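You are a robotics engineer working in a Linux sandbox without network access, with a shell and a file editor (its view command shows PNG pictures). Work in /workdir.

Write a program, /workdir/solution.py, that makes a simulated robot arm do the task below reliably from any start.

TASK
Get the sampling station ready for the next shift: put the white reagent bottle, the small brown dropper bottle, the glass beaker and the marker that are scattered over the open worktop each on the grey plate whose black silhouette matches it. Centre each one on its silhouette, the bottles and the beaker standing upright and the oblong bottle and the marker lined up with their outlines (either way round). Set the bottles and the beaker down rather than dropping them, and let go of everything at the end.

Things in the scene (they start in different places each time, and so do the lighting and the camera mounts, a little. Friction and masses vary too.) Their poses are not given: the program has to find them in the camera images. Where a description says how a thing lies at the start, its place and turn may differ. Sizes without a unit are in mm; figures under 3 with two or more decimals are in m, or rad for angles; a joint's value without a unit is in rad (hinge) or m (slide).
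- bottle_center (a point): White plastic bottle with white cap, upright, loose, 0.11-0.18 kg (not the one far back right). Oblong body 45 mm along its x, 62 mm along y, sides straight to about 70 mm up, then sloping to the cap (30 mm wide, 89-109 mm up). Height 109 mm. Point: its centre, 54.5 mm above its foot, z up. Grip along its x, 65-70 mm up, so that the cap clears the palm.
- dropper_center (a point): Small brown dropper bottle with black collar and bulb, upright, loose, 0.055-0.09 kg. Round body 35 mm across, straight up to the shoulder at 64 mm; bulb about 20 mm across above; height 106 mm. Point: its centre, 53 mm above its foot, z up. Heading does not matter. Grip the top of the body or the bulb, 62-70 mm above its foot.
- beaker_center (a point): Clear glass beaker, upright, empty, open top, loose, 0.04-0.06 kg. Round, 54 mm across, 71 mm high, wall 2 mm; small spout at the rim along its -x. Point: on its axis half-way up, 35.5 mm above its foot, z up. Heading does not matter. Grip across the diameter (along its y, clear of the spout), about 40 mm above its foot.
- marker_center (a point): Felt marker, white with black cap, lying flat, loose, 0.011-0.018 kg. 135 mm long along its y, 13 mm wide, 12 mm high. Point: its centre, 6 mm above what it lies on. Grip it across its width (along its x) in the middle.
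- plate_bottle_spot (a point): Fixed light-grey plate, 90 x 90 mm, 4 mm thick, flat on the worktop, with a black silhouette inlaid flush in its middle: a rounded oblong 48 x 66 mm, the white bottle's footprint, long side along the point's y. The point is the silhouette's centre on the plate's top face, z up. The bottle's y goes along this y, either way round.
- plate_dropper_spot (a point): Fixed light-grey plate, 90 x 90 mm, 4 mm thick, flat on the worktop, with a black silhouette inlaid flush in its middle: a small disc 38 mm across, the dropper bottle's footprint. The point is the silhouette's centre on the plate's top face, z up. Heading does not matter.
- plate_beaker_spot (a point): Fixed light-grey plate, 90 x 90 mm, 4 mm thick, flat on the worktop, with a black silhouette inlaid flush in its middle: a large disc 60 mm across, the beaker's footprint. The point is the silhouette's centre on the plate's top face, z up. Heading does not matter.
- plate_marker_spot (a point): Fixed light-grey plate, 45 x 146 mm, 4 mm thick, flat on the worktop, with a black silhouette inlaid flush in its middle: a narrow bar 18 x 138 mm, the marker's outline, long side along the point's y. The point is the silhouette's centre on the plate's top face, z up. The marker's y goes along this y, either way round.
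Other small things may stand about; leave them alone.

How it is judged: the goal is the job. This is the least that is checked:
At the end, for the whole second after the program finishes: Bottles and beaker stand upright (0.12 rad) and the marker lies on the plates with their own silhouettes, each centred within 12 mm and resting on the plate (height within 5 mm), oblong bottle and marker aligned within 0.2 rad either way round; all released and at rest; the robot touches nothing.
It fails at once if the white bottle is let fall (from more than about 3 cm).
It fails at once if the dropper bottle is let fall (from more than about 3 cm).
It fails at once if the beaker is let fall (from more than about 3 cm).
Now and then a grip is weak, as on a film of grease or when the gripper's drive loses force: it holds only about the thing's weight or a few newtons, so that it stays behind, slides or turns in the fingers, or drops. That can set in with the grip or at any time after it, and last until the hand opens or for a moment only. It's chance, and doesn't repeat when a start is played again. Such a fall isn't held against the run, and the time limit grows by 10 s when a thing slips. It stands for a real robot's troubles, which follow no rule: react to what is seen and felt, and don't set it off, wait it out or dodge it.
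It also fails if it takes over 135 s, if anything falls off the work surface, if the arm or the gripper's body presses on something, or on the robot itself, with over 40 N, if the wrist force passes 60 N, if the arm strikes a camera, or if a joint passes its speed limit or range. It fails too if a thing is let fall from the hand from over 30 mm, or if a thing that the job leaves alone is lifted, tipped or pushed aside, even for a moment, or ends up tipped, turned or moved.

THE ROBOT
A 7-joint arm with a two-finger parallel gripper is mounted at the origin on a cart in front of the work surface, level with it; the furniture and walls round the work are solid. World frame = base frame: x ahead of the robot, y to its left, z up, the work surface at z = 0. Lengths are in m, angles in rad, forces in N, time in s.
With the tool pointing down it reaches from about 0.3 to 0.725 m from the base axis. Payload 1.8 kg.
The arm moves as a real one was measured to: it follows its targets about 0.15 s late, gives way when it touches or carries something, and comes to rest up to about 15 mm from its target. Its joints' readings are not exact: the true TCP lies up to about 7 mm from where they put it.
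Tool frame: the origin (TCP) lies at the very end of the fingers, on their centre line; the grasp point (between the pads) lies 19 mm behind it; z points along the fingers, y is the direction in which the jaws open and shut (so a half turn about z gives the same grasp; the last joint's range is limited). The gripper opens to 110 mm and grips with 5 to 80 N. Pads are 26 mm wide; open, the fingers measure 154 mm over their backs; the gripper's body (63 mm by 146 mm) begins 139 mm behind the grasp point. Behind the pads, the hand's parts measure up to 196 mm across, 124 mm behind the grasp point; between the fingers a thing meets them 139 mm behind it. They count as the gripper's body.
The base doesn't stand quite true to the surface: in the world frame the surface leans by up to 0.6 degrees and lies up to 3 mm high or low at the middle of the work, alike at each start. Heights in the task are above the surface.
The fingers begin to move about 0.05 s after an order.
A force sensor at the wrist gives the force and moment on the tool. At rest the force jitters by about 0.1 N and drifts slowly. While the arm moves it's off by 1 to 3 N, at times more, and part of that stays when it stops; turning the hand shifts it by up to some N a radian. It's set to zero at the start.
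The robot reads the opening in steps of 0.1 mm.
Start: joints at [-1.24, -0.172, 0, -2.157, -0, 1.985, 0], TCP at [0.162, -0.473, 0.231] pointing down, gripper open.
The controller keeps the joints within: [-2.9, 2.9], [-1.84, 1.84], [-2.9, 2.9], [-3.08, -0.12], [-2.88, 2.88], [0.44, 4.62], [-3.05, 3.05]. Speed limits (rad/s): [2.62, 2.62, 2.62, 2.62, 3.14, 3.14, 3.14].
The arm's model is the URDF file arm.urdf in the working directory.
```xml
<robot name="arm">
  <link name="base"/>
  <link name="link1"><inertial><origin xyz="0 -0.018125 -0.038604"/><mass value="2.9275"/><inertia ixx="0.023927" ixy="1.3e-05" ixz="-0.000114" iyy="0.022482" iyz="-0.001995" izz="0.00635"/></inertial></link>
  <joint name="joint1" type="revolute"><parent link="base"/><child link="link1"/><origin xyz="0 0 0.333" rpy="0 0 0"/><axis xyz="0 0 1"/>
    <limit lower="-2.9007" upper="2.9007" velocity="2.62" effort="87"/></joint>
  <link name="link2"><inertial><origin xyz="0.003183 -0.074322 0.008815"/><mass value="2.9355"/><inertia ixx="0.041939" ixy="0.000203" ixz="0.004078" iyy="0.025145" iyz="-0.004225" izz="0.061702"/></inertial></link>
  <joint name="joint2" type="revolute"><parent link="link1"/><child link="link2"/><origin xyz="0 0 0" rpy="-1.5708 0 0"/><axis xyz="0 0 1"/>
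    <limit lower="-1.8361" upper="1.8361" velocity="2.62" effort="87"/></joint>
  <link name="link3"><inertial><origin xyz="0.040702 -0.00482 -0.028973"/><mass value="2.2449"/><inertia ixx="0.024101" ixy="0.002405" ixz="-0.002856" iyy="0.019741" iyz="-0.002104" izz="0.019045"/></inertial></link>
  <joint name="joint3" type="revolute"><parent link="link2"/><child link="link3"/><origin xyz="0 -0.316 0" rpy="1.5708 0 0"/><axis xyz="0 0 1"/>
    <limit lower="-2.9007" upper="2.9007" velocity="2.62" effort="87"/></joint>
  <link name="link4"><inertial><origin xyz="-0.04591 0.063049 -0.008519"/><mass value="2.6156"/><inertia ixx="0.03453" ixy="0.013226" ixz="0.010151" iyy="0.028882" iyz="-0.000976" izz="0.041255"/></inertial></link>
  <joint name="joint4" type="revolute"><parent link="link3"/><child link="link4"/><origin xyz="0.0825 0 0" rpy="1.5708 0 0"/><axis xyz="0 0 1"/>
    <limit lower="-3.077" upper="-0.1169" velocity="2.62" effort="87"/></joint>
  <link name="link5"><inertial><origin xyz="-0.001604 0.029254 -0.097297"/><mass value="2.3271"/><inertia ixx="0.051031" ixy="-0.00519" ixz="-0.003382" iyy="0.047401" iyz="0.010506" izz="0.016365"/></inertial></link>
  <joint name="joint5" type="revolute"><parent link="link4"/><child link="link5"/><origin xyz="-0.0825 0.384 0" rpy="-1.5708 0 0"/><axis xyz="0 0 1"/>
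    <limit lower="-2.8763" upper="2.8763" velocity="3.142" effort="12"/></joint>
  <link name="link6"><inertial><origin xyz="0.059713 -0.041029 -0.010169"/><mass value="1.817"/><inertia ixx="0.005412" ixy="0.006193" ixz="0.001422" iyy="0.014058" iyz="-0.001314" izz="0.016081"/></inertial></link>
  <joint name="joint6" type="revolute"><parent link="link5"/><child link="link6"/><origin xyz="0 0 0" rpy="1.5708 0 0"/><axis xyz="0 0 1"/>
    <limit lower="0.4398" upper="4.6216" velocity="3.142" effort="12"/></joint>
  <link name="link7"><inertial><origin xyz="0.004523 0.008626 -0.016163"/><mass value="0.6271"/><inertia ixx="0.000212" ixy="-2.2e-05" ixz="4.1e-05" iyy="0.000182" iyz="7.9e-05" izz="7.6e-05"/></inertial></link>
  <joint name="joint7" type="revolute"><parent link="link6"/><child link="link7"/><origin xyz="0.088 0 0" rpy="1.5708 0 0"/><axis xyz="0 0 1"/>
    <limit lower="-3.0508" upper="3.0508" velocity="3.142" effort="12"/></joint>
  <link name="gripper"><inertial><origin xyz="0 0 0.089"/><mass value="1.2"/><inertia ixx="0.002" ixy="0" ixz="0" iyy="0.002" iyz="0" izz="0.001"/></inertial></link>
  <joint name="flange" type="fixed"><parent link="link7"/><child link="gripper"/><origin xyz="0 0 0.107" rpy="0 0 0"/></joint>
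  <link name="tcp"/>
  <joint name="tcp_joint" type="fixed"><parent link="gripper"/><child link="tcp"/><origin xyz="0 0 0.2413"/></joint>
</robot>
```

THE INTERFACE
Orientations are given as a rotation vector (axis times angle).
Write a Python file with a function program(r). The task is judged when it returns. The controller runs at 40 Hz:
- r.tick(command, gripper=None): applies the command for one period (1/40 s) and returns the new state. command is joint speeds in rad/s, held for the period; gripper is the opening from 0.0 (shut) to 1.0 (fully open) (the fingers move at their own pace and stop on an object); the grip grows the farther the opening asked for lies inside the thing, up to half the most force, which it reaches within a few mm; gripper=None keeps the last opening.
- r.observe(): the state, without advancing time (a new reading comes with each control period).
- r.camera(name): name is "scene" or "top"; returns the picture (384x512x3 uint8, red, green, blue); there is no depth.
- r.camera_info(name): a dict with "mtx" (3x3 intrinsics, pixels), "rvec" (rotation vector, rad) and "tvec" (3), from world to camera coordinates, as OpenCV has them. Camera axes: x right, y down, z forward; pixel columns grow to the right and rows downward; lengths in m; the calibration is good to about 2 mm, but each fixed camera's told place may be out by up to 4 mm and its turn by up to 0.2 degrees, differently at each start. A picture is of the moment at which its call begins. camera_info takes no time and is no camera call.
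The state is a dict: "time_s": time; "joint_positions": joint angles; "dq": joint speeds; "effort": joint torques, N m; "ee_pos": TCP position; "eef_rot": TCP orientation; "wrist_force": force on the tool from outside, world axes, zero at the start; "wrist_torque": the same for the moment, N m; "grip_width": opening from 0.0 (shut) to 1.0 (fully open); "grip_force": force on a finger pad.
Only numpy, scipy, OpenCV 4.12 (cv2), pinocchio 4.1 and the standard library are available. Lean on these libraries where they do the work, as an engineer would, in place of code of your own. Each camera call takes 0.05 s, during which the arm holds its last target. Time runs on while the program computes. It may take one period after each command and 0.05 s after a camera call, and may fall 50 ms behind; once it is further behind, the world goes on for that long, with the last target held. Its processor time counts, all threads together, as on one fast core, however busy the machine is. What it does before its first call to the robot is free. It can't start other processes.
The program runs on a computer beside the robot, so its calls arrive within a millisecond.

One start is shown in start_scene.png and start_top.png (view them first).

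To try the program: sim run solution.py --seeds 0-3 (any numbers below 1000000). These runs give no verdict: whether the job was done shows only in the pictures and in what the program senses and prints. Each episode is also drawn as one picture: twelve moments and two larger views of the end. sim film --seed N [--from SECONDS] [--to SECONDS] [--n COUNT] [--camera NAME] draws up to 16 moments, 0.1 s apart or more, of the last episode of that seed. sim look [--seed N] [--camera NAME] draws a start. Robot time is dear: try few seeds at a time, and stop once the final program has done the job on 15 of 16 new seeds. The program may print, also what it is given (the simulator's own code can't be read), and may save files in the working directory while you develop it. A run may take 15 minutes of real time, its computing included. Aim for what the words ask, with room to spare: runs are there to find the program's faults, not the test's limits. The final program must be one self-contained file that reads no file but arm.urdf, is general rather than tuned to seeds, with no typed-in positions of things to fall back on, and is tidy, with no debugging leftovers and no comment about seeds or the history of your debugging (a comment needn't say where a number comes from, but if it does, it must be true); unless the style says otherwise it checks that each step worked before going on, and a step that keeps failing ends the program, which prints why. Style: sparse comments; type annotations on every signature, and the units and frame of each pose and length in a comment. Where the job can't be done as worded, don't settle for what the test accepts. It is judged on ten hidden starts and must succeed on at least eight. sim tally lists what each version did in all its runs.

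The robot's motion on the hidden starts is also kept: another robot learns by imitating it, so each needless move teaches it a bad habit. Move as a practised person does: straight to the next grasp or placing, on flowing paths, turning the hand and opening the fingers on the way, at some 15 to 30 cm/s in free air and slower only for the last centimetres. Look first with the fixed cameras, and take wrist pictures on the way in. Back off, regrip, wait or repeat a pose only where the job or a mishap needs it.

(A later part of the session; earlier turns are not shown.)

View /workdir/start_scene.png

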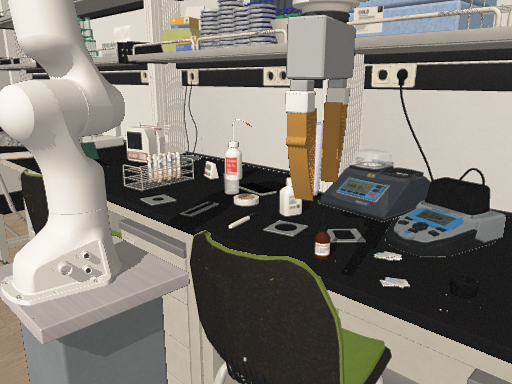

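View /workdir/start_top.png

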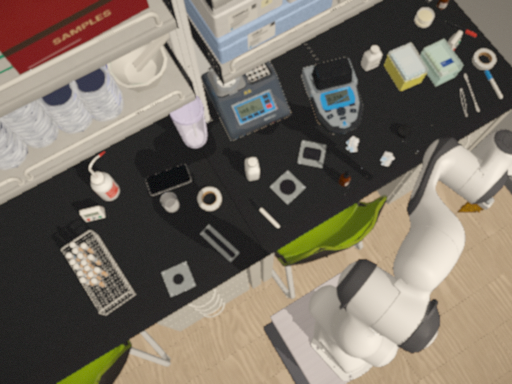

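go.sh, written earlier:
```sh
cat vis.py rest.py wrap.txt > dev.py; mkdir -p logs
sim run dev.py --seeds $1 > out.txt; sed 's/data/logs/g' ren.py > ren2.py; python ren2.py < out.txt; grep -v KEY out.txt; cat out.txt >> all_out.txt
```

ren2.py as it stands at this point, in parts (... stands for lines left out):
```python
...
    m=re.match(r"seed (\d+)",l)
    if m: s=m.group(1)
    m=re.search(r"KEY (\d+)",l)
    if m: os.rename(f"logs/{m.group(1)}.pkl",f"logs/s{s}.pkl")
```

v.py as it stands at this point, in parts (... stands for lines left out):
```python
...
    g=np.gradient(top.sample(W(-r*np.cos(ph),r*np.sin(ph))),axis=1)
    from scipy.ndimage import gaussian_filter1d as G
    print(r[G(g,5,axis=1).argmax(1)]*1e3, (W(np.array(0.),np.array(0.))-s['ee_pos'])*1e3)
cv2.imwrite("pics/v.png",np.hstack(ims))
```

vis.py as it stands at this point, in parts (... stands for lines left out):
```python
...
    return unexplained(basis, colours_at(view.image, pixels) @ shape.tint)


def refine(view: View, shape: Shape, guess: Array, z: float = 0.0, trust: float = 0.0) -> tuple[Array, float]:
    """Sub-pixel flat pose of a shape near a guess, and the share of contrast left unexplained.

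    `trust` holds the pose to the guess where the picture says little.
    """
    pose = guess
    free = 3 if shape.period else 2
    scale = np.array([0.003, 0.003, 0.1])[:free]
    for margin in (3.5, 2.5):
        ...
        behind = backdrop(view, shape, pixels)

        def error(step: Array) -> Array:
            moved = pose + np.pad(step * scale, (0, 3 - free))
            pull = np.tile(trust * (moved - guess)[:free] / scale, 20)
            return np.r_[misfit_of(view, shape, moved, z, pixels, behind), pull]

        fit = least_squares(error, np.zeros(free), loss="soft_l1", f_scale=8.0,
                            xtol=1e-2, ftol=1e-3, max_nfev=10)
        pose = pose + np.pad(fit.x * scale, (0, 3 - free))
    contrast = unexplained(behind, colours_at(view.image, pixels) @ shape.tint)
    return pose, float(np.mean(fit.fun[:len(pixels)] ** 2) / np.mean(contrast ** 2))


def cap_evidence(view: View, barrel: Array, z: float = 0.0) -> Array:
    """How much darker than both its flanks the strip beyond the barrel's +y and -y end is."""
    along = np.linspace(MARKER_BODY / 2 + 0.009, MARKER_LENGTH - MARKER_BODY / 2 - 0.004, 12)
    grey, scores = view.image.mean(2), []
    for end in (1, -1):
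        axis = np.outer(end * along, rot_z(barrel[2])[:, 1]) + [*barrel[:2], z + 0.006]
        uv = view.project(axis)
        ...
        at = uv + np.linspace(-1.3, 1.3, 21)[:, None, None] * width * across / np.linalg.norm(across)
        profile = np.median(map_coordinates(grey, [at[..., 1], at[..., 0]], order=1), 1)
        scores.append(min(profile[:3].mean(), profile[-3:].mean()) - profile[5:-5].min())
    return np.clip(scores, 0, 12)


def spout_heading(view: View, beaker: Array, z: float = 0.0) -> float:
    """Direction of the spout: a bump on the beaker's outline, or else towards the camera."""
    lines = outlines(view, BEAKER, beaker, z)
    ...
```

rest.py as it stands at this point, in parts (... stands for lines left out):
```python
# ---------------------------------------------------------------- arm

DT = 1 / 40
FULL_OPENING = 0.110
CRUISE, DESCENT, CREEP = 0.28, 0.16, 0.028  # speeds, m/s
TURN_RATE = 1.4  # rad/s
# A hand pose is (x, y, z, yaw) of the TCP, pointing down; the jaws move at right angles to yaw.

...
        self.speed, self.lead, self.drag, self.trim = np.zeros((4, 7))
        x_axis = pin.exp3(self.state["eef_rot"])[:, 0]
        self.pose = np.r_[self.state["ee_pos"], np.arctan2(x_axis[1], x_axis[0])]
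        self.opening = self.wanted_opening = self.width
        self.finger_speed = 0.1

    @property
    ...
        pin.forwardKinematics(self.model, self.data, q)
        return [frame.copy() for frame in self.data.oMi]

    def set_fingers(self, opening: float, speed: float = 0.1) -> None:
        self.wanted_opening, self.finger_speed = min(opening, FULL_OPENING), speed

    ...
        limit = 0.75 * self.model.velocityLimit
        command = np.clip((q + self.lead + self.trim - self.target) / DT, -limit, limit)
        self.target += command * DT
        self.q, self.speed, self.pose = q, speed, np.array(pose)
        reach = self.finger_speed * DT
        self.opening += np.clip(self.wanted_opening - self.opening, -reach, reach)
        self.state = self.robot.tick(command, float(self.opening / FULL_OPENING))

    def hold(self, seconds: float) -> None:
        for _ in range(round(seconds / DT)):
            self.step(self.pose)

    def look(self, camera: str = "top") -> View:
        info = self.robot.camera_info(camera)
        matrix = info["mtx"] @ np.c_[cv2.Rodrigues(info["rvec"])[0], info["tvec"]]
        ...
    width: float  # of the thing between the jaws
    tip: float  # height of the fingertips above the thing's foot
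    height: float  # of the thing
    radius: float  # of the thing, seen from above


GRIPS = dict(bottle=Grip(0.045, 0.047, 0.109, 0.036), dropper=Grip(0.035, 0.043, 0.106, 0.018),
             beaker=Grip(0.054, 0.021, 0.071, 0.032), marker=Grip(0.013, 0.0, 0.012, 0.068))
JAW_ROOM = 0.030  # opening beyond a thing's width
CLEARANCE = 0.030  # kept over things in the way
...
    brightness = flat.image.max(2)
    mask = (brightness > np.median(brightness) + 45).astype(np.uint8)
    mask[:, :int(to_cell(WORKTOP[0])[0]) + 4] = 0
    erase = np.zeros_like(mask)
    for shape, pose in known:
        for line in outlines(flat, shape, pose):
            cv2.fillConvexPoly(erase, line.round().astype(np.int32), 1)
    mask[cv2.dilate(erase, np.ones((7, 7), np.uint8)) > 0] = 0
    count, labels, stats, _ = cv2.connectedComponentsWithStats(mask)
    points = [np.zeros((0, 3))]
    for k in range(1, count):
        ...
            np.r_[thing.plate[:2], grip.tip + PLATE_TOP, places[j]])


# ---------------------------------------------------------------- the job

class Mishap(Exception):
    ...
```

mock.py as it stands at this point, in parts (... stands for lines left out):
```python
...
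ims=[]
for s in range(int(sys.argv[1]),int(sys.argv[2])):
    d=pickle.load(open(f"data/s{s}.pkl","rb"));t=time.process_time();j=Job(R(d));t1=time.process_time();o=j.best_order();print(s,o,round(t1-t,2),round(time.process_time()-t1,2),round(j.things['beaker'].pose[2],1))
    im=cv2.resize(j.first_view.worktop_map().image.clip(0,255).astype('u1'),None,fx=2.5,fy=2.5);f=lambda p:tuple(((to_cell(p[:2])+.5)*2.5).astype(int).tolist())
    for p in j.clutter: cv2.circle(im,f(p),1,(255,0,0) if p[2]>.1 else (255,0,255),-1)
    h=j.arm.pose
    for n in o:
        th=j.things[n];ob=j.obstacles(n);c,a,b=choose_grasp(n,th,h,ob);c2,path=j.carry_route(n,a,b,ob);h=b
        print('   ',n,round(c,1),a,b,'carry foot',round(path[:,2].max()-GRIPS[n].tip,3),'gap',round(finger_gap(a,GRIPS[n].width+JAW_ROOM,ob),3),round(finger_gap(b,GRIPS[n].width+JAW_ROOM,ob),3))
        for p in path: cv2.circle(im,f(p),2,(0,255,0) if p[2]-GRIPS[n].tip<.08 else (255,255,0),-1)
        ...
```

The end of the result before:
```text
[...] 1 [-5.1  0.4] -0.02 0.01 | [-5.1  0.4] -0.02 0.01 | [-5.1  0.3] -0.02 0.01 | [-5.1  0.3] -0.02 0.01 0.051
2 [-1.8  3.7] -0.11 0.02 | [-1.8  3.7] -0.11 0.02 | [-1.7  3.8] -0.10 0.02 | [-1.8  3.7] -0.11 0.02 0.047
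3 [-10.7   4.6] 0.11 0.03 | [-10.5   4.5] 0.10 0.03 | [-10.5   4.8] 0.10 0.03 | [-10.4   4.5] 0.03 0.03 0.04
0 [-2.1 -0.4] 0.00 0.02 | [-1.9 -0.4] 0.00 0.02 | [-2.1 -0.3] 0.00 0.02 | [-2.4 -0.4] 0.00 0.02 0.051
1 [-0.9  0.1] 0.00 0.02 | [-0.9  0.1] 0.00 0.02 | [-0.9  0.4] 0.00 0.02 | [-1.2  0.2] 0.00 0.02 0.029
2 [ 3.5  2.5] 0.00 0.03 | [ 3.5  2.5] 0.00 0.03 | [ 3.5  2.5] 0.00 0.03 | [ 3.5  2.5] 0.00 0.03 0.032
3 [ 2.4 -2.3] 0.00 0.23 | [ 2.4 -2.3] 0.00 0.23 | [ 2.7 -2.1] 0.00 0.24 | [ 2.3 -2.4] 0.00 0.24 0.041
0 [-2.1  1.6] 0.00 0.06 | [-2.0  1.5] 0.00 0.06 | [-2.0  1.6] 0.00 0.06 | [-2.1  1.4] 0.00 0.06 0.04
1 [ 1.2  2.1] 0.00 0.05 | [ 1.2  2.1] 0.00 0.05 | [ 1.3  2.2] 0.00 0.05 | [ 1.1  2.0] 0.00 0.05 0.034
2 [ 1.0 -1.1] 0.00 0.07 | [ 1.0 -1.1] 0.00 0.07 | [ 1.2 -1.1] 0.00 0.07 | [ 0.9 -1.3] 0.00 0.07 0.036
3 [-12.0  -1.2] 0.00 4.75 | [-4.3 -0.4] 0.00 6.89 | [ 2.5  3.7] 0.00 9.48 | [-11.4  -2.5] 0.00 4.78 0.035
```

```bash
cd /workdir; cat > v.py <<'E'
import pickle,sys
exec(open('vis.py').read())
cols=[]
for s in sys.argv[1:]:
    d=pickle.load(open(f"logs/s{s}.pkl","rb"));V=lambda n,im:View(im.astype('f4'),d[n]['mtx']@np.c_[cv2.Rodrigues(d[n]['rvec'])[0],d[n]['tvec']])
    first=V('top',d['pics'][0][2]);v=V('top',d['pics'][-1][2]);v.bare=first.image;sh=PLATES['bottle']
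    p=refine(first,sh,search(first.worktop_map(),sh)[0])[0];q=refine(v,BOTTLE,p,.004)[0]
    c=v.project(np.r_[p[:2],.04]).round();S=41;k=11;ims=[]
    for pp in (None,p,q):
        im=cv2.getRectSubPix(v.image,(S,S),tuple(c));im=cv2.resize((255*(im/im.max())**1.5).astype('u1'),None,fx=k,fy=k,interpolation=cv2.INTER_CUBIC)
        if pp is not None:
            for l in outlines(v,BOTTLE,pp,.004): cv2.polylines(im,[(((l-c+S//2+.5)*k-.5)*16).astype('i4')],True,(0,255,0),1,cv2.LINE_AA,4)
        ims.append(im)
    cols.append(np.vstack(ims))
cv2.imwrite("pics/v.png",np.hstack(cols)[...,::-1])
E
python v.py 0 1 2 3
```

View /workdir/pics/v.png

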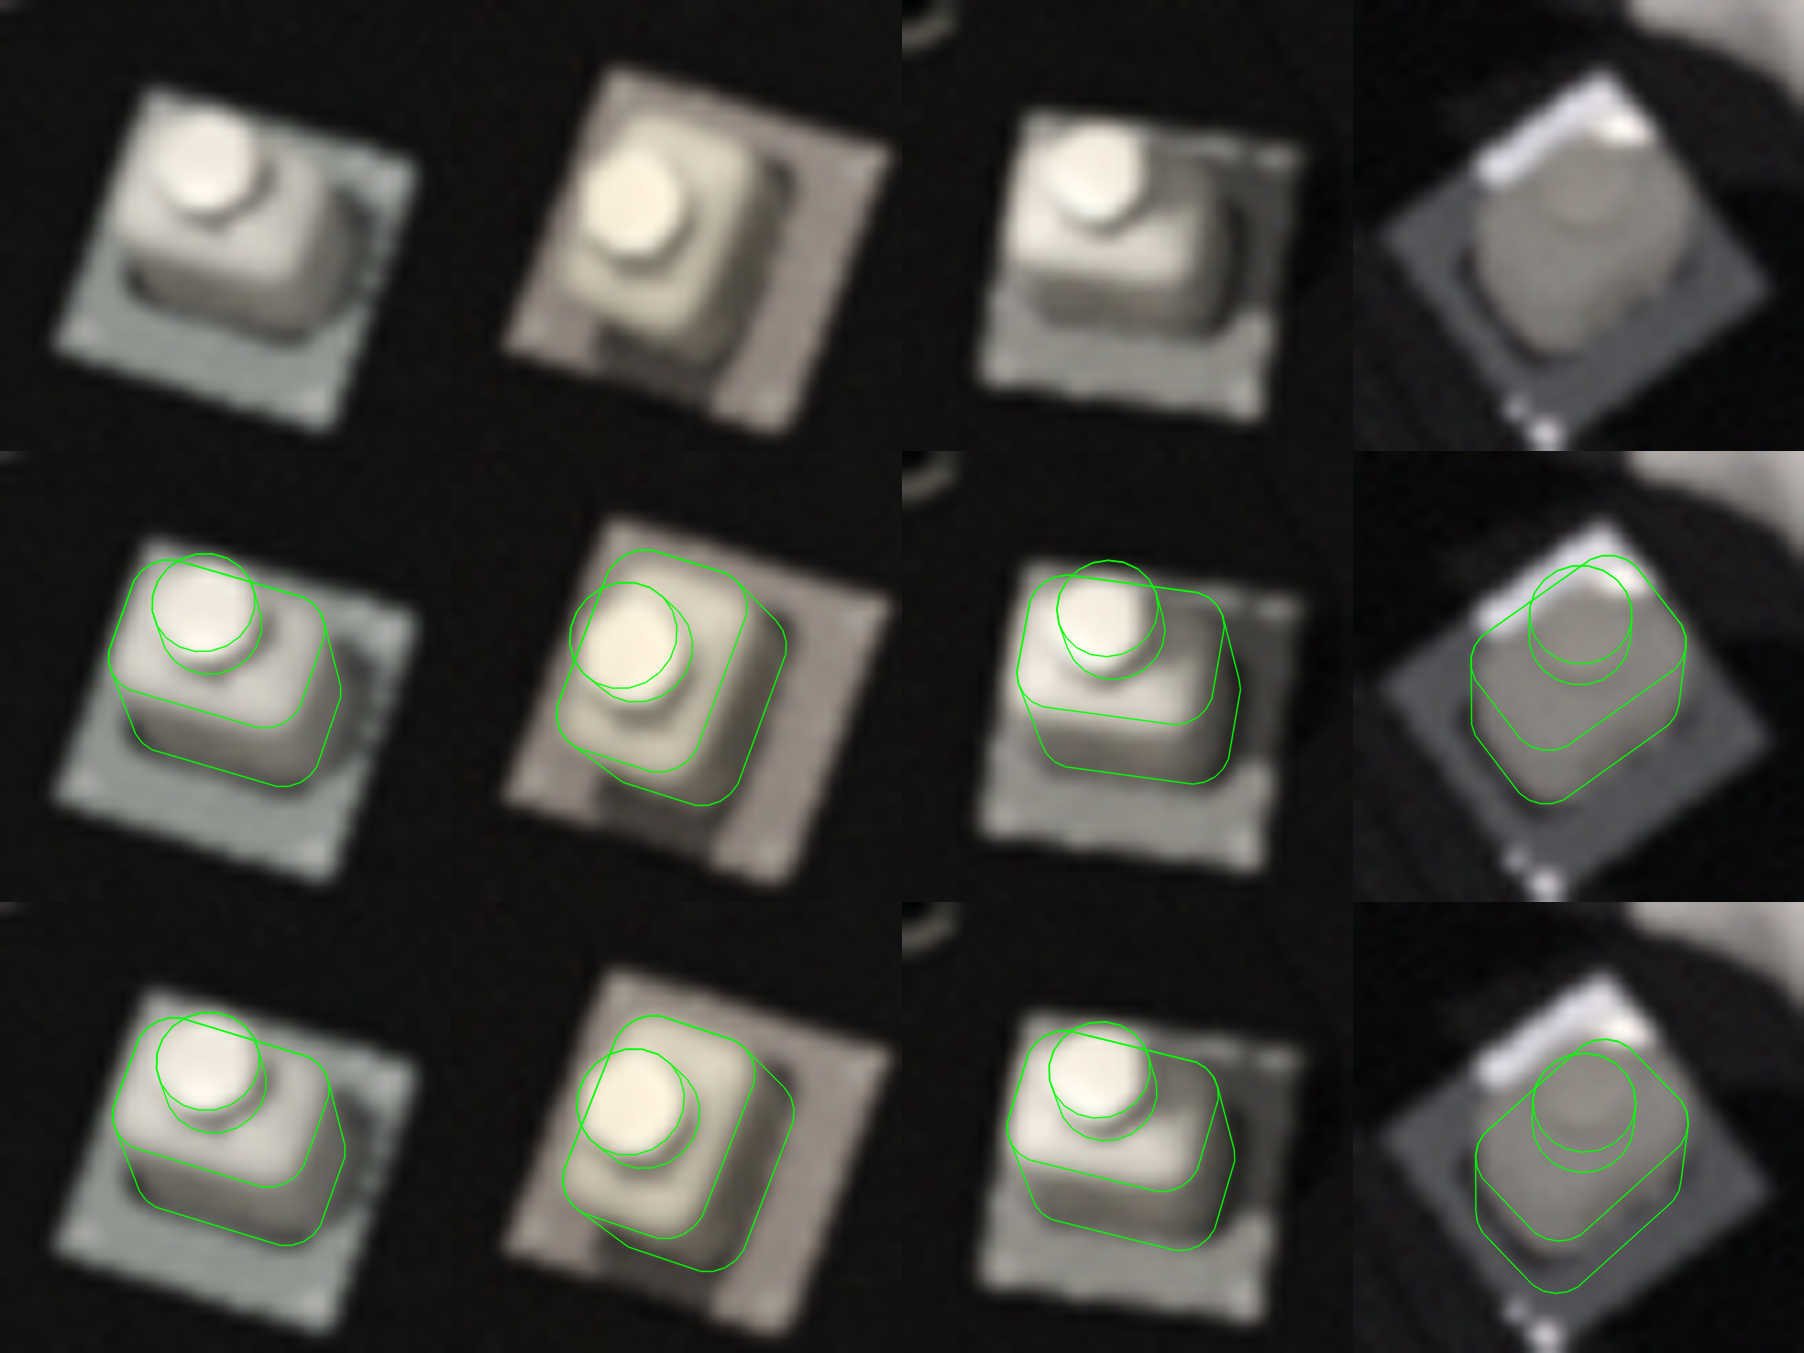

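```bash
cd /workdir; python - <<'E'
s=open('vis.py').read()
s=s.replace('''def refine(view: View, shape: Shape, guess: Array, z: float = 0.0, trust: float = 0.0) -> tuple[Array, float]:
    """Sub-pixel flat pose of a shape near a guess, and the share of contrast left unexplained.

    `trust` holds the pose to the guess where the picture says little.
    """
    pose = guess
''','''def refine(view: View, shape: Shape, pose: Array, z: float = 0.0) -> tuple[Array, float]:
    """Sub-pixel flat pose of a shape near a guess, and the share of contrast left unexplained."""
''')
s=s.replace('''            moved = pose + np.pad(step * scale, (0, 3 - free))
            pull = np.tile(trust * (moved - guess)[:free] / scale, 20)
            return np.r_[misfit_of(view, shape, moved, z, pixels, behind), pull]
''','''            return misfit_of(view, shape, pose + np.pad(step * scale, (0, 3 - free)), z, pixels, behind)
''').replace("fit.fun[:len(pixels)]","fit.fun")
s=s.replace('''    grey, scores = view.image.mean(2), []
''','''    grey, scores = (view.image if view.bare is None else view.image - view.bare).mean(2), []
''')
s=s.replace('''def spout_heading''','''def marker_pose(barrel: Array, cap_ahead: float) -> Array:
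    """Flat pose of the marker, its +y towards the cap, from that of its white part."""
    heading = barrel[2] + (0 if cap_ahead > 0 else np.pi)
    return np.r_[barrel[:2] + CAP_SHIFT * rot_z(heading)[:2, 1], heading]


def seen_pose(name: str, pose: Array) -> Array:
    """Flat pose of the part of a thing that shows: for the marker, its white part."""
    return pose - (CAP_SHIFT * rot_z(pose[2])[:, 1] if name == "marker" else 0)


def spout_heading''')
s=s.replace('''def cap_evidence(view: View, barrel: Array, z: float = 0.0) -> Array:
    """How much darker than both its flanks the strip beyond the barrel's +y and -y end is."""''','''def cap_evidence(view: View, barrel: Array, z: float = 0.0) -> float:
    """How much more like a dark strip it looks beyond the barrel's +y end than beyond the other."""''').replace("    return np.clip(scores, 0, 12)","    return float(np.clip(scores, 0, 12) @ [1, -1])")
open('vis.py','w').write(s)

s=open('rest.py').read()
s=s.replace('''    def hold(self, seconds''','''    def follow(self, waypoints: list[Array], speeds: list[float], blend: float = 0.5) -> None:
        for pose in timed([self.pose, *waypoints], speeds, blend):
            self.step(pose)

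    def brake(self) -> None:
        stride = self.stride
        for share in np.linspace(0.9, 0, int(np.linalg.norm(stride[:3]) / DT ** 2 / 1.3) + 1):
            self.step(self.pose + share * stride)

    def hold(self, seconds''')
s=s.replace("        self.q, self.speed, self.pose = q, speed, np.array(pose)","        self.q, self.speed, self.stride, self.pose = q, speed, pose - self.pose, pose")
s=s.replace("        self.opening = self.wanted_opening = self.width\n","        self.stride = np.zeros(4)\n        self.opening = self.wanted_opening = self.width\n")
s=s.replace('''    radius: float  # of the thing, seen from above
''','''    radius: float  # of the thing, seen from above
    lift: float  # straight up before it is moved sideways
''').replace("0.109, 0.036)","0.109, 0.036, 0.045)").replace("0.106, 0.018)","0.106, 0.018, 0.040)").replace("0.071, 0.032)","0.071, 0.032, 0.055)").replace("0.012, 0.068)","0.012, 0.068, 0.030)")
a=s.index("    erase = np.zeros_like(mask)");b=s.index("    count, labels")
s=s[:a]+"    mask[mask_of(flat, [line for shape, pose in known for line in outlines(flat, shape, pose)], 3)] = 0\n"+s[b:]
s=s[:s.index("# ---------------------------------------------------------------- the job")]
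s+='''def carry_route(name: str, pick: Array, place: Array, obstacles: Array) -> tuple[float, Array]:
    grip = GRIPS[name]
    return route(pick + [0, 0, grip.lift, 0], place + [0, 0, CLEARANCE + 0.005, 0], obstacles,
                 max(grip.radius, grip.width / 2 + 0.035), grip.tip)


# ---------------------------------------------------------------- the job

FIRM_GRIP = 20.0  # N on a pad
ON_SPOT, IN_LINE = 0.008, 0.14  # how well a thing must be seen to sit on its silhouette
GOOD_FIT = 0.3  # most contrast that a thing's shape may leave unexplained
MOST_TRIES = 4


class Mishap(Exception):
    """Something went wrong that another try may mend."""


class Job:
    """Poses here are as the top camera sees them; `offset` leads to the joint readings' frame."""

    def __init__(self, robot: Any) -> None:
        self.arm = Arm(robot)
        self.offset = np.zeros(4)  # hand pose as seen, less as read
        self.exit_height = 0.0  # the fingertips rise to this before they move off
        top, scene = self.arm.look(), self.arm.look("scene")
        flat = top.worktop_map()
        self.things, known = {}, []
        for name in GRIPS:
            for shape, what in ((SHAPES[name], name), (PLATES[name], f"{name}'s plate")):
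                guess, misfit = search(flat, shape)
                if misfit > 0.6:
                    raise StepFailed(f"the {what} is not to be seen")
                known.append((shape, refine(top, shape, guess)[0]))
            self.things[name] = Thing(known[-2][1].copy(), known[-1][1])
        self.clutter = find_clutter(flat, known)
        loose = mask_of(top, [line for shape, pose in known[::2] for line in outlines(top, shape, pose)], 2)
        beaker, marker = self.things["beaker"], self.things["marker"]
        beaker.pose[2] = spout_heading(top, beaker.pose)
        marker.pose = marker_pose(marker.pose, cap_evidence(top, marker.pose)
                                  + 0.5 * cap_evidence(scene, marker.pose))
        self.bare = np.where(loose[..., None], np.median(flat.image, (0, 1)), top.image)
        self.view, self.view_q = top, self.arm.q

    @property
    def hand(self) -> Array:
        return self.arm.pose + self.offset

    def look(self) -> None:
        """Take a top picture and note how the arm stood."""
        self.view_q = self.arm.state["joint_positions"]
        self.view = self.arm.look()
        self.view.bare = self.bare

    def obstacles(self, but: str = "", moved: tuple[str, ...] = ()) -> Array:
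        """Points of all but one thing, those named in `moved` taken as on their plates."""
        return np.vstack([self.clutter] + [solid(name, thing.plate if name in moved else thing.pose)
                                           for name, thing in self.things.items() if name != but])

    def support(self, xy: Array) -> float:
        """Height of what a thing at xy stands on."""
        for name, thing in self.things.items():
            half = PLATES[name].parts[0][0][:, :2].max(0)
            if (abs((xy - thing.plate[:2]) @ rot_z(thing.plate[2])[:2, :2]) < half + 0.005).all():
                return PLATE_TOP
        return 0.0

    def best_order(self) -> list[str]:
        """The order of the remaining things with the least travel and the most room."""
        moves = {}

        def total(order: tuple[str, ...]) -> float:
            cost, at = 0.0, self.hand[:2]
            for k, name in enumerate(order):
                thing, key = self.things[name], (name, frozenset(order[:k]))
                if key not in moves:
                    others = self.obstacles(name, order[:k])
                    grasp, pick, place = choose_grasp(name, thing, np.zeros(4), others)
                    moves[key] = grasp + carry_route(name, pick, place, others)[0]
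                cost += moves[key] + np.linalg.norm(thing.pose[:2] - at) / CRUISE
                at = thing.plate[:2]
            return cost

        return list(min(permutations(n for n, t in self.things.items() if not t.placed), key=total))

    # ------------------------------------------------------------ moving

    def travel(self, path: Array, goal: Array, touch: bool, holding: bool = False) -> bool:
        """Follow an arch and come down on the goal; with `touch`, creep on until something is felt.

        Returns whether something was felt. The wrist is sighted on the way in.
        """
        arm = self.arm
        points, speeds = [self.hand, *path], [DESCENT] + [CRUISE] * (len(path) - 1) + [DESCENT]
        if touch:
            points, speeds = points + [goal + [0, 0, 0.015, 0], goal - [0, 0, 0.016, 0]], speeds + [CREEP]
        else:
            points.append(goal)
        poses = timed(points, speeds)
        under_way = np.linalg.norm(poses[:, :2] - goal[:2], axis=1) > 0.002
        look_at = max(int(poses[:, 2].argmax()), np.flatnonzero(under_way).max(initial=0) + 1)
        seen, width, forces = self.offset, arm.width, [arm.state["wrist_force"]] * 10
        for k, pose in enumerate(poses):
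            if k == look_at:
                self.look()
                found = wrist_offset(self.view, arm.links(self.view_q)[6])
                print("   offset", None if found is None else (found * 1e3).round(1))  #DBG
                seen = seen if found is None else np.r_[found, 0, 0]
            self.offset = self.offset + 0.15 * (seen - self.offset)
            arm.step(pose - self.offset)
            if holding and (arm.state["grip_force"] < FIRM_GRIP or arm.width < width - 0.003):
                arm.brake()
                raise Mishap("the grip gave way")
            forces.append(arm.state["wrist_force"])
            push = forces[-1] - np.median(forces[-10:-3], 0)
            creeping = poses[max(k - 8, 0), 2] - pose[2] < 8 * DT * 2 * CREEP
            if k > look_at and push[2] > (2.5 if touch and creeping else 8.0) or np.linalg.norm(push) > 16:
                self.ease_off(0.0 if holding else 0.0015)
                if touch and k > look_at:
                    return True
                raise Mishap("the hand met something")
        return False

    def ease_off(self, gap: float) -> None:
        """Stop pressing on what was just touched."""
        arm = self.arm
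        arm.follow([np.r_[arm.pose[:2], arm.state["ee_pos"][2] + gap, arm.pose[3]]], [2 * CREEP], 0.1)

    def free_route(self, goal: Array) -> Array:
        """Arch for the empty hand, which first rises clear of the thing it is at."""
        start = self.hand
        start[2] = max(start[2], self.exit_height)
        return route(start, goal, self.obstacles(), 0.058, 0.0)[1]

    def hidden(self, q: Array, xy: Array, margin: float) -> bool:
        """Whether the arm at joint angles q hides anything within `margin` of xy from the top camera."""
        spine, radii = self.arm.spine(q)
        point = np.r_[xy, 0.04]
        ray = (self.view.eye - point) / np.linalg.norm(self.view.eye - point)
        return bool((np.linalg.norm(np.cross(spine - point, ray), axis=1) < radii + margin).any())

    def stand_clear(self, places: list[Array], margin: float) -> None:
        """Move the hand the shortest way to where the top camera sees these places, and look."""
        arm, start = self.arm, self.hand
        options = []
        for radius, angle in product((0.37, 0.45, 0.53, 0.61), np.arange(-1.4, 1.41, 0.1)):
            yaw = start[3] + 0.5 * (angle - np.arctan2(start[1], start[0]))
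            goal = np.r_[radius * np.cos(angle), radius * np.sin(angle), 0.16, yaw]
            if not awkwardness(goal[None]) and abs(goal[1]) < 0.52:
                options.append(goal)
        options.sort(key=lambda p: np.linalg.norm(p[:2] - start[:2]))
        for goal in options:
            q = arm.solve(goal, arm.q, 6)
            if not any(self.hidden(q, xy, margin) for xy in places):
                break
        else:
            raise StepFailed("the arm cannot get out of the camera's way")
        path = self.free_route(goal)
        arm.follow(list(path - self.offset), [DESCENT] + [CRUISE] * (len(path) - 1))
        self.exit_height = 0.0
        self.look()

    # ------------------------------------------------------------ handling

    def pick(self, name: str, pick: Array) -> None:
        arm, grip = self.arm, GRIPS[name]
        path = self.free_route(np.r_[pick[:2], grip.height + CLEARANCE, pick[3]])
        self.exit_height = grip.height + CLEARANCE
        arm.set_fingers(grip.width + JAW_ROOM, 0.03)
        if name == "marker":
            if not self.travel(path, pick + [0, 0, 0.003, 0], touch=True):
                raise Mishap("the worktop was not felt")
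        else:
            self.travel(path, pick, touch=False)
        self.check_visible()
        for _ in range(2):
            firm = arm.close()
            print(f"   t {arm.state['time_s']:.1f} grip {name} w {arm.width*1e3:.1f} f {arm.state['grip_force']:.1f} at", (arm.state["ee_pos"]*1e3).round(1), ((arm.state["ee_pos"] - arm.pose[:3])*1e3).round(1))  #DBG
            if not -0.011 < arm.width - grip.width < 0.005:
                raise Mishap(f"the fingers closed to {arm.width * 1e3:.0f} mm")
            if firm:
                return
            arm.open(grip.width + JAW_ROOM / 2)
        raise Mishap("the grip stays weak")

    def transfer(self, name: str) -> None:
        """Take a thing to its plate; after a mishap, leave it standing and the hand open."""
        arm, thing, grip = self.arm, self.things[name], GRIPS[name]
        others = self.obstacles(name)
        _, pick, place = choose_grasp(name, thing, self.hand, others)
        support = self.support(thing.pose[:2])
        try:
            self.pick(name, pick + [0, 0, support, 0])
        except Mishap:
            arm.open(grip.width + JAW_ROOM)
            raise
        held = np.r_[arm.state["ee_pos"], arm.pose[3]] + self.offset
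        along_pads = (thing.pose[:2] - held[:2]) @ rot_z(held[3])[:2, 0]
        place[:2] -= along_pads * rot_z(place[3])[:2, 0]
        place[2] = held[2] - support + PLATE_TOP
        try:
            self.travel(carry_route(name, held, place, others)[1], place, touch=True, holding=True)
            thing.placed = True
            print(f"   t {arm.state['time_s']:.1f} down {name} w {arm.width*1e3:.1f} err", ((arm.state["ee_pos"] + self.offset[:3] - place[:3])*1e3).round(1))  #DBG
        except Mishap:
            thing.pose = np.r_[self.hand[:2], thing.pose[2]]
            self.put_down(name, held[2] - support, others)
            raise
        finally:
            thing.pose = np.r_[self.hand[:2], thing.pose[2] + self.hand[3] - held[3]]
            self.exit_height = max(self.exit_height, self.hand[2] + grip.height - grip.tip + 0.02)
            arm.open(grip.width + JAW_ROOM)

    def put_down(self, name: str, height: float, obstacles: Array) -> None:
        """Lower a thing that is still between the fingers on to the nearest free place.

        `height` is the TCP's when the thing, as first gripped, stands on the worktop.
        """
        arm, grip, here = self.arm, GRIPS[name], self.hand
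        if arm.width < 0.004:
            return
        steps = np.array(sorted(product(np.arange(-0.12, 0.121, 0.015), repeat=2), key=np.linalg.norm))
        spots = here[:2] + steps
        room = cdist(spots, obstacles[:, :2]).min(1) - max(grip.radius, grip.width / 2 + 0.03)
        free = (room > 0) & (spots > WORKTOP[0] + 0.04).all(1) & (spots < WORKTOP[1] - 0.05).all(1)
        xy = spots[np.argmax(free)] if here[2] > height + 0.02 else here[:2]
        goal = np.r_[xy, height + self.support(xy), here[3]]
        poses = timed([here, np.r_[xy, here[2:]], goal + [0, 0, min(0.02, here[2] - goal[2]), 0], goal - [0, 0, 0.005, 0]],
                      [DESCENT, 0.09, 0.05], 0.25)
        forces = [arm.state["wrist_force"][2]] * 10
        for pose in poses:
            arm.step(pose - self.offset)
            forces.append(arm.state["wrist_force"][2])
            if arm.width < 0.004:
                return arm.brake()
            if forces[-1] - np.median(forces[-10:-3]) > 4.5:
                return self.ease_off(0.0)

    # ------------------------------------------------------------ checking

    def sight(self, name: str, guess: Array, shape: Shape | None = None) -> tuple[Array, float]:
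        """Flat pose of a thing in the last picture, from a guess for the part that shows, and the misfit."""
        thing, z = self.things[name], self.support(guess[:2])
        pose, misfit = refine(self.view, SHAPES[name], guess, z)
        if name == "marker":
            expected = 2.0 * np.cos(pose[2] - thing.pose[2])
            pose = marker_pose(pose, cap_evidence(self.view, pose, z) + expected)
        return pose, misfit

    def on_plate(self, name: str, pose: Array) -> bool:
        plate = self.things[name].plate
        in_line = not SHAPES[name].period or abs(wrap(pose[2] - plate[2])) < IN_LINE
        return in_line and np.linalg.norm(pose[:2] - plate[:2]) < ON_SPOT

    def check_visible(self) -> None:
        """Tick off the placed things that the last picture shows to be right."""
        for name, thing in self.things.items():
            if thing.placed and not thing.checked and not self.hidden(self.view_q, thing.pose[:2], 0.04):
                pose, misfit = self.sight(name, seen_pose(name, thing.pose))
                thing.checked = misfit < GOOD_FIT and self.on_plate(name, pose)
                print("   check", name, ((pose - thing.plate)[:2] * 1e3).round(1), round(misfit, 3), round(wrap(pose[2] - thing.plate[2]), 3), thing.checked)  #DBG

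    def relocate(self, name: str) -> None:
        """Find a thing anew in the last picture, going by what differs from the bare worktop."""
        view, thing = self.view, self.things[name]
        lines = [line for other, t in self.things.items() if other != name
                 for line in outlines(view, SHAPES[other], seen_pose(other, t.pose))]
        spine, radii = self.arm.spine(self.view_q)
        lines += [view.project(p + (r + 0.02) * circle(np.arange(0, 6.2, 0.4))) for p, r in zip(spine, radii)]
        shade = np.clip(view.image.sum(2) / (view.bare.sum(2) + 1), 0.4, 1.0)[..., None]
        changed = (abs(view.image - shade * view.bare).max(2) > 12) & ~mask_of(view, lines, 3)
        changed = cv2.morphologyEx(changed.astype(np.uint8), cv2.MORPH_CLOSE, np.ones((3, 3)))[..., None] > 0
        ground = np.median(view.worktop_map().image, (0, 1))
        flat = View(np.where(changed, view.image, ground), view.matrix).worktop_map()
        guess = search(flat, SHAPES[name])[0]
        tries = [self.sight(name, g) for g in (guess, seen_pose(name, thing.pose))]
        pose, misfit = min(tries, key=lambda t: t[1])
        print("   relocate", name, tries)  #DBG
        if misfit > GOOD_FIT:
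            raise StepFailed(f"the {name} is not to be seen standing")
        if name == "beaker":
            pose[2] = thing.pose[2]
        thing.pose = pose
        thing.placed = thing.checked = self.on_plate(name, pose)

    def recover(self, name: str) -> None:
        """Take a clear look at a thing that is in doubt, and at those round it."""
        thing = self.things[name]
        thing.tries += 1
        if thing.tries >= MOST_TRIES:
            raise StepFailed(f"the {name} is not on its plate after {MOST_TRIES} tries")
        self.stand_clear([thing.pose[:2]], 0.14)
        self.relocate(name)
        for other in self.things.values():
            if other is not thing and np.linalg.norm(other.pose[:2] - thing.pose[:2]) < 0.15:
                other.checked = False

    def run(self) -> None:
        order = self.best_order()
        while not all(thing.checked for thing in self.things.values()):
            if order:
                name = order.pop(0)
                try:
                    self.transfer(name)
                    continue
                except Mishap as mishap:
                    print(f"{name}: {mishap}")
                    print("   t", self.arm.state["time_s"])  #DBG
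            else:
                self.stand_clear([t.pose[:2] for t in self.things.values() if not t.checked], 0.05)
                self.check_visible()
                name = next((n for n, t in self.things.items() if not t.checked), "")
            if name:
                self.recover(name)
                order = self.best_order()


def program(r: Any) -> None:
    try:
        Job(r).run()
        print("All four things are on their plates.")
    except StepFailed as failure:
        print(f"Stopped: {failure}")
'''
s=s.replace('''    def set_fingers(''','''    def spine(self, q: Array) -> tuple[Array, Array]:
        """Centres and radii of balls that cover the arm from the shoulder to the fingertips."""
        joints = [frame.translation for frame in self.links(q)]
        knots = [joints[2], joints[4], joints[5], joints[7] + [0, 0, 0.06], joints[7] - [0, 0, 0.32]]
        return (np.vstack([np.linspace(a, b, 6) for a, b in pairwise(knots)]),
                np.repeat([0.09, 0.10, 0.085, 0.06], 6))

    def set_fingers(''')
s=s.replace('''    def look(self, camera''','''    def close(self) -> bool:
        """Close the fingers gently; returns whether they grip firmly."""
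        self.set_fingers(0.0, 0.09)
        stalled = 0
        while stalled < 8 and self.state["grip_force"] < FIRM_GRIP:
            width = self.width
            self.hold(DT)
            stalled = stalled + 1 if width - self.width < 0.0003 else 0
        self.set_fingers(0.0, 0.4)
        self.hold(0.1)
        return self.state["grip_force"] > FIRM_GRIP

    def open(self, opening: float) -> None:
        self.opening = max(self.opening, self.width - 0.004)
        self.set_fingers(opening, 0.09)
        for _ in range(60):
            self.hold(DT)
            if self.width > opening - 0.01:
                return
        raise StepFailed("the fingers do not open")

    def look(self, camera''')
s=s.replace("FIRM_GRIP = 20.0  # N on a pad\n","").replace("FULL_OPENING = 0.110\n","FULL_OPENING = 0.110\nFIRM_GRIP = 20.0  # force on a pad\n")
open('rest.py','w').write(s)
E
sed -i 's/j.first_view/j.view/; s/j.carry_route/carry_route/' mock.py; python mock.py 0 2 && time bash go.sh 3-8
```

```text
0 ['beaker', 'dropper', 'bottle', 'marker'] 0.53 0.12 4.7
    beaker 0.3 [ 0.39 -0.33  0.02 -1.33] [ 0.45  0.32  0.03 -1.33] carry foot 0.077 gap 0.071 0.096
    dropper 0.2 [ 0.57  0.    0.04 -1.33] [ 0.42 -0.17  0.05 -1.33] carry foot 0.062 gap 0.155 0.095
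    bottle 0.9 [ 0.57 -0.25  0.05 -1.93] [ 0.59  0.18  0.05 -2.35] carry foot 0.072 gap 0.09 0.119
    marker 0.9 [ 0.47 -0.02  0.   -0.34] [ 0.43  0.14  0.   -0.26] carry foot 0.052 gap 0.08 0.094
1 ['marker', 'dropper', 'bottle', 'beaker'] 0.57 0.12 4.6
    marker 0.6 [ 0.44 -0.32  0.   -0.46] [ 0.59  0.16  0.   -0.04] carry foot 0.065 gap 0.049 0.06
    dropper 0.1 [ 0.43  0.17  0.04 -0.04] [ 0.42 -0.06  0.05 -0.04] carry foot 0.063 gap 0.104 0.128
    bottle 1.3 [ 0.59 -0.07  0.05  0.97] [0.48 0.4  0.05 2.29] carry foot 0.072 gap 0.068 0.052
    beaker 0.6 [0.55 0.3  0.02 1.71] [ 0.46 -0.2   0.03  1.71] carry foot 0.077 gap 0.053 0.066
seed 3: ran (40.78 s, 0.41 s of it while the program computed)
  peaks (forces smoothed over 0.04 s; joint_speed as a share of its limit): {'wrist_N': 7.64, 'joint_speed': 0.51}
  printed:
       offset [-0.2 -1.6]
       t 3.2 grip bottle w 42.1 f 39.6 at [ 405.4 -329.9   45.2] [ 0.5 -0.6 -1.8]
       offset [-0.9 -2.4]
       t 5.9 down bottle w 42.0 err [ 0.6 -0.9 -0.5]
       offset [-1.  -1.7]
       check bottle [-4.3  0.1] 0.035 -0.072 True
       t 9.2 grip beaker w 50.2 f 39.9 at [ 596.7 -166.3   20.6] [ 0.6  0.2 -0.4]
    beaker: the grip gave way
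       t 11.85
       relocate beaker [(array([ 0.57533715, -0.16910301,  0.        ]), 0.061148591907869074), (array([ 0.57535078, -0.16910256,  4.1       ]), 0.06112663375929178)]
       offset [-0.7 -1.6]
       t 16.8 grip beaker w 49.5 f 39.9 at [ 576.3 -167.9   20. ] [ 0.2 -0.4 -1. ]
       offset [-0.6 -2.4]
       t 18.6 down beaker w 49.5 err [-1.9  1.  -0.9]
       offset [-1.3 -1.4]
       t 21.9 grip dropper w 26.9 f 40.0 at [633.  -75.7  42.9] [ 1.2  0.3 -0.1]
    dropper: the grip gave way
       t 22.75
       relocate dropper [(array([ 0.62897354, -0.07642579,  0.        ]), 0.06540627105850276), (array([ 6.28996933e-01, -7.64338810e-02, -4.44089210e-16]), 0.06538856405482432)]
       offset [-1.3 -1.5]
       t 27.8 grip dropper w 27.0 f 40.0 at [630.8 -74.6  42.2] [ 0.5  0.4 -0.8]
       offset [-1.6 -3.2]
       t 30.6 down dropper w 27.0 err [ 0.1 -0.4 -0.9]
       offset [-0.8 -3.6]
       check beaker [-2.9  2.7] 0.02 0.946 True
       t 35.1 grip marker w 8.4 f 40.0 at [418.9 227.9   3.7] [ 0.3 -0.3 -0.2]
       offset [-1.7 -4.2]
       t 37.1 down marker w 8.4 err [2.  3.5 1.3]
       check dropper [-2.2 -1. ] 0.102 -1.301 True
       check marker [-1.1 -0.4] 0.024 -0.032 True
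    All four things are on their plates.
seed 4: ran (32.04 s, 0.32 s of it while the program computed)
  peaks (forces smoothed over 0.04 s; joint_speed as a share of its limit): {'wrist_N': 10.25, 'joint_speed': 0.56}
  printed:
       offset [-6.2 -0.6]
       t 5.0 grip beaker w 50.5 f 40.0 at [412.1 301.6  19.2] [ 0.3 -0.7 -1.8]
       offset [-9.5  4.7]
       t 9.1 down beaker w 50.5 err [ 1.9 -1.4  2.4]
       offset [-9.3  1.9]
       t 13.0 grip dropper w 29.5 f 39.9 at [593.  -55.8  42.4] [-0.2 -0.3 -0.6]
       offset [-8.2  1.4]
       t 14.8 down dropper w 29.5 err [-0.6 -0.4 -1.1]
       offset [-8.2 -0.3]
       check beaker [-2.   1.7] 0.047 -1.468 True
       t 18.2 grip bottle w 41.8 f 39.7 at [597.3 169.5  46.8] [ 1.1  0.9 -0.2]
       offset [-7.1 -0.4]
       t 20.3 down bottle w 41.8 err [-1.2 -0.  -0.6]
       offset [-7.9 -1.4]
       t 25.1 grip marker w 9.9 f 40.0 at [618.5 300.1   5.3] [-0.5 -0.3 -0.5]
       offset [-8.6  2.5]
       t 28.7 down marker w 9.9 err [ 0.9  0.2 -0.6]
       check bottle [-3.7 -0.7] 0.008 -0.04 True
       check dropper [-1.4  0.3] 0.097 -1.309 True
       check marker [-1.4  0.4] 0.013 -0.022 True
    All four things are on their plates.
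seed 5: ran (37.66 s, 0.43 s of it while the program computed)
  peaks (forces smoothed over 0.04 s; joint_speed as a share of its limit): {'wrist_N': 9.89, 'joint_speed': 0.46}
  printed:
       offset [-4.9  3.3]
       t 3.3 grip bottle w 41.8 f 39.7 at [ 463.4 -339.5   45.5] [-0.2 -0.9 -1.5]
       offset [-3.4 -0.5]
    bottle: the grip gave way
       t 7.3333
       relocate bottle [(array([0.41435873, 0.1926442 , 2.76441154]), 0.01621262558200243), (array([0.41435661, 0.19264898, 2.76430566]), 0.01622531230800514)]
       offset [-4.3  1.4]
       t 11.6 grip beaker w 49.6 f 39.8 at [ 451.8 -128.2   18.6] [ 0.7 -0.6 -2.4]
       offset [-4.1  1. ]
       t 13.5 down beaker w 49.6 err [2.1 0.3 0.2]
       offset [-5.9  2.1]
       check beaker [-1.1  2.5] 0.04 0.204 True
       t 17.1 grip dropper w 26.5 f 40.0 at [ 632.3 -228.6   43.4] [ 0.2 -1.   0.4]
       offset [-2.7 -1.9]
       t 21.1 down dropper w 26.5 err [ 0.2  0.4 -2.7]
       offset [-4.2 -2.2]
       check dropper [-3.2 -1.8] 0.121 -1.205 True
       t 25.2 grip marker w 8.5 f 40.0 at [612.2 337.2   5.4] [ 1.5  0.7 -0.2]
       offset [-4.7 -1. ]
       t 27.2 down marker w 8.5 err [-9.7 -1.4 -0.7]
       check marker [-8.6 -1. ] 0.053 0.03 False
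       relocate marker [(array([0.56285771, 0.12356952, 5.00056872]), 0.05849153056367192), (array([0.56280602, 0.12348271, 5.00136717]), 0.05742316509298148)]
       offset [-4.5 -0.5]
       t 32.9 grip marker w 8.5 f 40.0 at [568.  124.5   8.7] [0.7 0.5 0.7]
       offset [-4.5 -0.8]
       t 34.3 down marker w 8.5 err [1.  0.6 0.3]
       check marker [-1.7 -0.1] 0.042 -0.009 True
    All four things are on their plates.
seed 6: ran (28.43 s, 0.36 s of it while the program computed)
  peaks (forces smoothed over 0.04 s; joint_speed as a share of its limit): {'wrist_N': 12.2, 'joint_speed': 0.62}
  printed:
       offset [0.8 0.3]
       t 3.2 grip dropper w 29.6 f 40.0 at [ 433.2 -406.9   41.5] [-0.2 -1.1 -1.5]
       offset [-0.5 -0.3]
       t 6.4 down dropper w 29.6 err [-0.2  0.6  0.6]
       offset [-0.5 -1.3]
       check dropper [-1.9  0.8] 0.064 -1.437 True
       t 10.1 grip beaker w 50.9 f 40.0 at [475.8 216.7  19.5] [ 1.1 -0.5 -1.5]
       offset [ 0.1 -0.3]
       t 13.1 down beaker w 50.9 err [0.5 0.5 1.4]
       offset [-0.1 -0.9]
       t 16.6 grip marker w 9.9 f 40.0 at [462.9 -15.3   4.9] [0.6 0.4 0.2]
       offset [-0.4 -2.2]
       t 19.5 down marker w 9.9 err [2.5 1.4 0.2]
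       offset [-0.7 -1.6]
       check beaker [ 1.7 -0.6] 0.033 0.879 True
       t 22.9 grip bottle w 41.7 f 39.7 at [557.7 313.4  46.5] [ 0.2 -1.  -0.5]
       offset [-0.3 -1.3]
       t 24.9 down bottle w 41.7 err [0.4 0.9 0.1]
       check bottle [-3.   2.6] 0.029 -0.039 True
       check marker [-1.5 -1.1] 0.022 0.024 True
    All four things are on their plates.
seed 7: ran (50.63 s, 0.46 s of it while the program computed)
  peaks (forces smoothed over 0.04 s; joint_speed as a share of its limit): {'wrist_N': 12.33, 'joint_speed': 0.63}
  printed:
       offset [-0.2  0.2]
       t 4.9 grip dropper w 29.3 f 40.0 at [399.8 238.6  41.4] [ 0.3 -0.1 -1.6]
    dropper: the grip gave way
       t 5.8
       relocate dropper [(array([0.39787514, 0.23882933, 0.        ]), 0.04426094258421857), (array([ 3.97884485e-01,  2.38828386e-01, -4.44089210e-16]), 0.0442552574160108)]
       offset [0.1 0.3]
       t 10.5 grip dropper w 26.4 f 40.0 at [398.3 238.8  40.9] [ 0.6  0.3 -2.1]
       offset [0.1 2.8]
       t 14.5 down dropper w 26.4 err [-0.6  0.4  1.5]
       offset [0.5 2.3]
       t 17.8 grip beaker w 49.5 f 40.0 at [ 580.9 -213.3   20. ] [ 0.6  0.8 -1. ]
    beaker: the grip gave way
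       t 20.5833
       relocate beaker [(array([ 0.48264876, -0.18525843,  0.        ]), 0.07501432368248419), (array([ 0.48262085, -0.18527425,  4.5       ]), 0.07600261001784536)]
       offset [0.4 2.3]
       t 25.3 grip beaker w 49.7 f 39.9 at [ 482.7 -187.    19.5] [ 0.5  0.5 -1.5]
       offset [0.5 2. ]
       t 27.1 down beaker w 49.7 err [-2.  -0.1 -0.8]
       offset [-0.4  0.8]
       check dropper [0.5 3.9] 0.084 -0.255 True
       t 31.5 grip marker w 8.0 f 40.0 at [602.3 267.4   6.7] [3.1 1.4 1.2]
       offset [0.1 0.9]
       t 33.8 down marker w 8.1 err [-9.7  0.4 -1.7]
       offset [-0.  -0.1]
       check beaker [-2.2  1. ] 0.042 -0.032 True
       t 37.3 grip bottle w 41.2 f 39.9 at [415.9 316.2  44.7] [ 0.2 -0.1 -2.3]
       offset [-0.1  0.5]
       t 39.6 down bottle w 41.2 err [-0.1 -0.2  1.7]
       check bottle [-0.7  0.4] 0.011 -0.003 True
       check marker [-11.2   0.6] 0.055 -0.025 False
       relocate marker [(array([0.44413053, 0.01742729, 4.73497213]), 0.02598042484236777), (array([0.44404215, 0.01743204, 4.73500735]), 0.02466581321965713)]
       offset [0.3 1.2]
       t 45.9 grip marker w 8.5 f 40.0 at [444.6  16.4   7.7] [ 0.8  0.2 -0.3]
       offset [0.4 0.9]
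       t 47.2 down marker w 8.5 err [ 0.1 -1.3  0. ]
       check marker [-2.8 -0.5] 0.033 0.012 True
    All four things are on their plates.
seed 8: ran (28.35 s, 0.38 s of it while the program computed)
  peaks (forces smoothed over 0.04 s; joint_speed as a share of its limit): {'wrist_N': 13.19, 'joint_speed': 0.46}
  printed:
       offset [-3.7 -0.5]
       t 4.4 grip dropper w 29.6 f 40.0 at [635.6 -82.7  41.9] [ 0.4 -0.5 -1.1]
       offset [-2.8 -1.6]
       t 6.8 down dropper w 29.6 err [-0.2 -0.2 -0.6]
       offset [-2.2 -0.4]
       check dropper [-3.  -0.8] 0.095 -1.468 True
       t 10.4 grip bottle w 42.0 f 39.7 at [437.4  -5.2  43.6] [ 1.2  0.2 -3.4]
       offset [-2.1 -2.8]
       t 13.3 down bottle w 41.8 err [-0.5 -0.7  0.4]
       offset [-2.4 -1.2]
       check bottle [-3.4 -2.1] 0.014 -0.027 True
       t 17.2 grip marker w 9.9 f 40.0 at [403.6 153.1   4.1] [ 0.  -0.3  0.4]
       offset [-3.2  0.5]
       t 19.7 down marker w 9.9 err [1.6 0.2 1. ]
       offset [-4.2  0.8]
       t 22.6 grip beaker w 52.6 f 40.0 at [ 560.3 -270.6   20.4] [-1.6 -0.5 -0.6]
       offset [-3.5  1.2]
       t 25.0 down beaker w 52.6 err [ 1.  -0.8 -0.3]
       check beaker [-1.4  0.8] 0.033 -0.661 True
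       check marker [-0.2  0.7] 0.019 -0.027 True
    All four things are on their plates.
seed 3 drawn, picture: /workdir/pics/film_29_3.png
seed 4 drawn, picture: /workdir/pics/film_29_4.png
seed 5 drawn, picture: /workdir/pics/film_29_5.png
seed 6 drawn, picture: /workdir/pics/film_29_6.png
seed 7 drawn, picture: /workdir/pics/film_29_7.png
seed 8 drawn, picture: /workdir/pics/film_29_8.png
6 run

real	3m53.725s
user	0m0.108s
sys	0m0.033s
```

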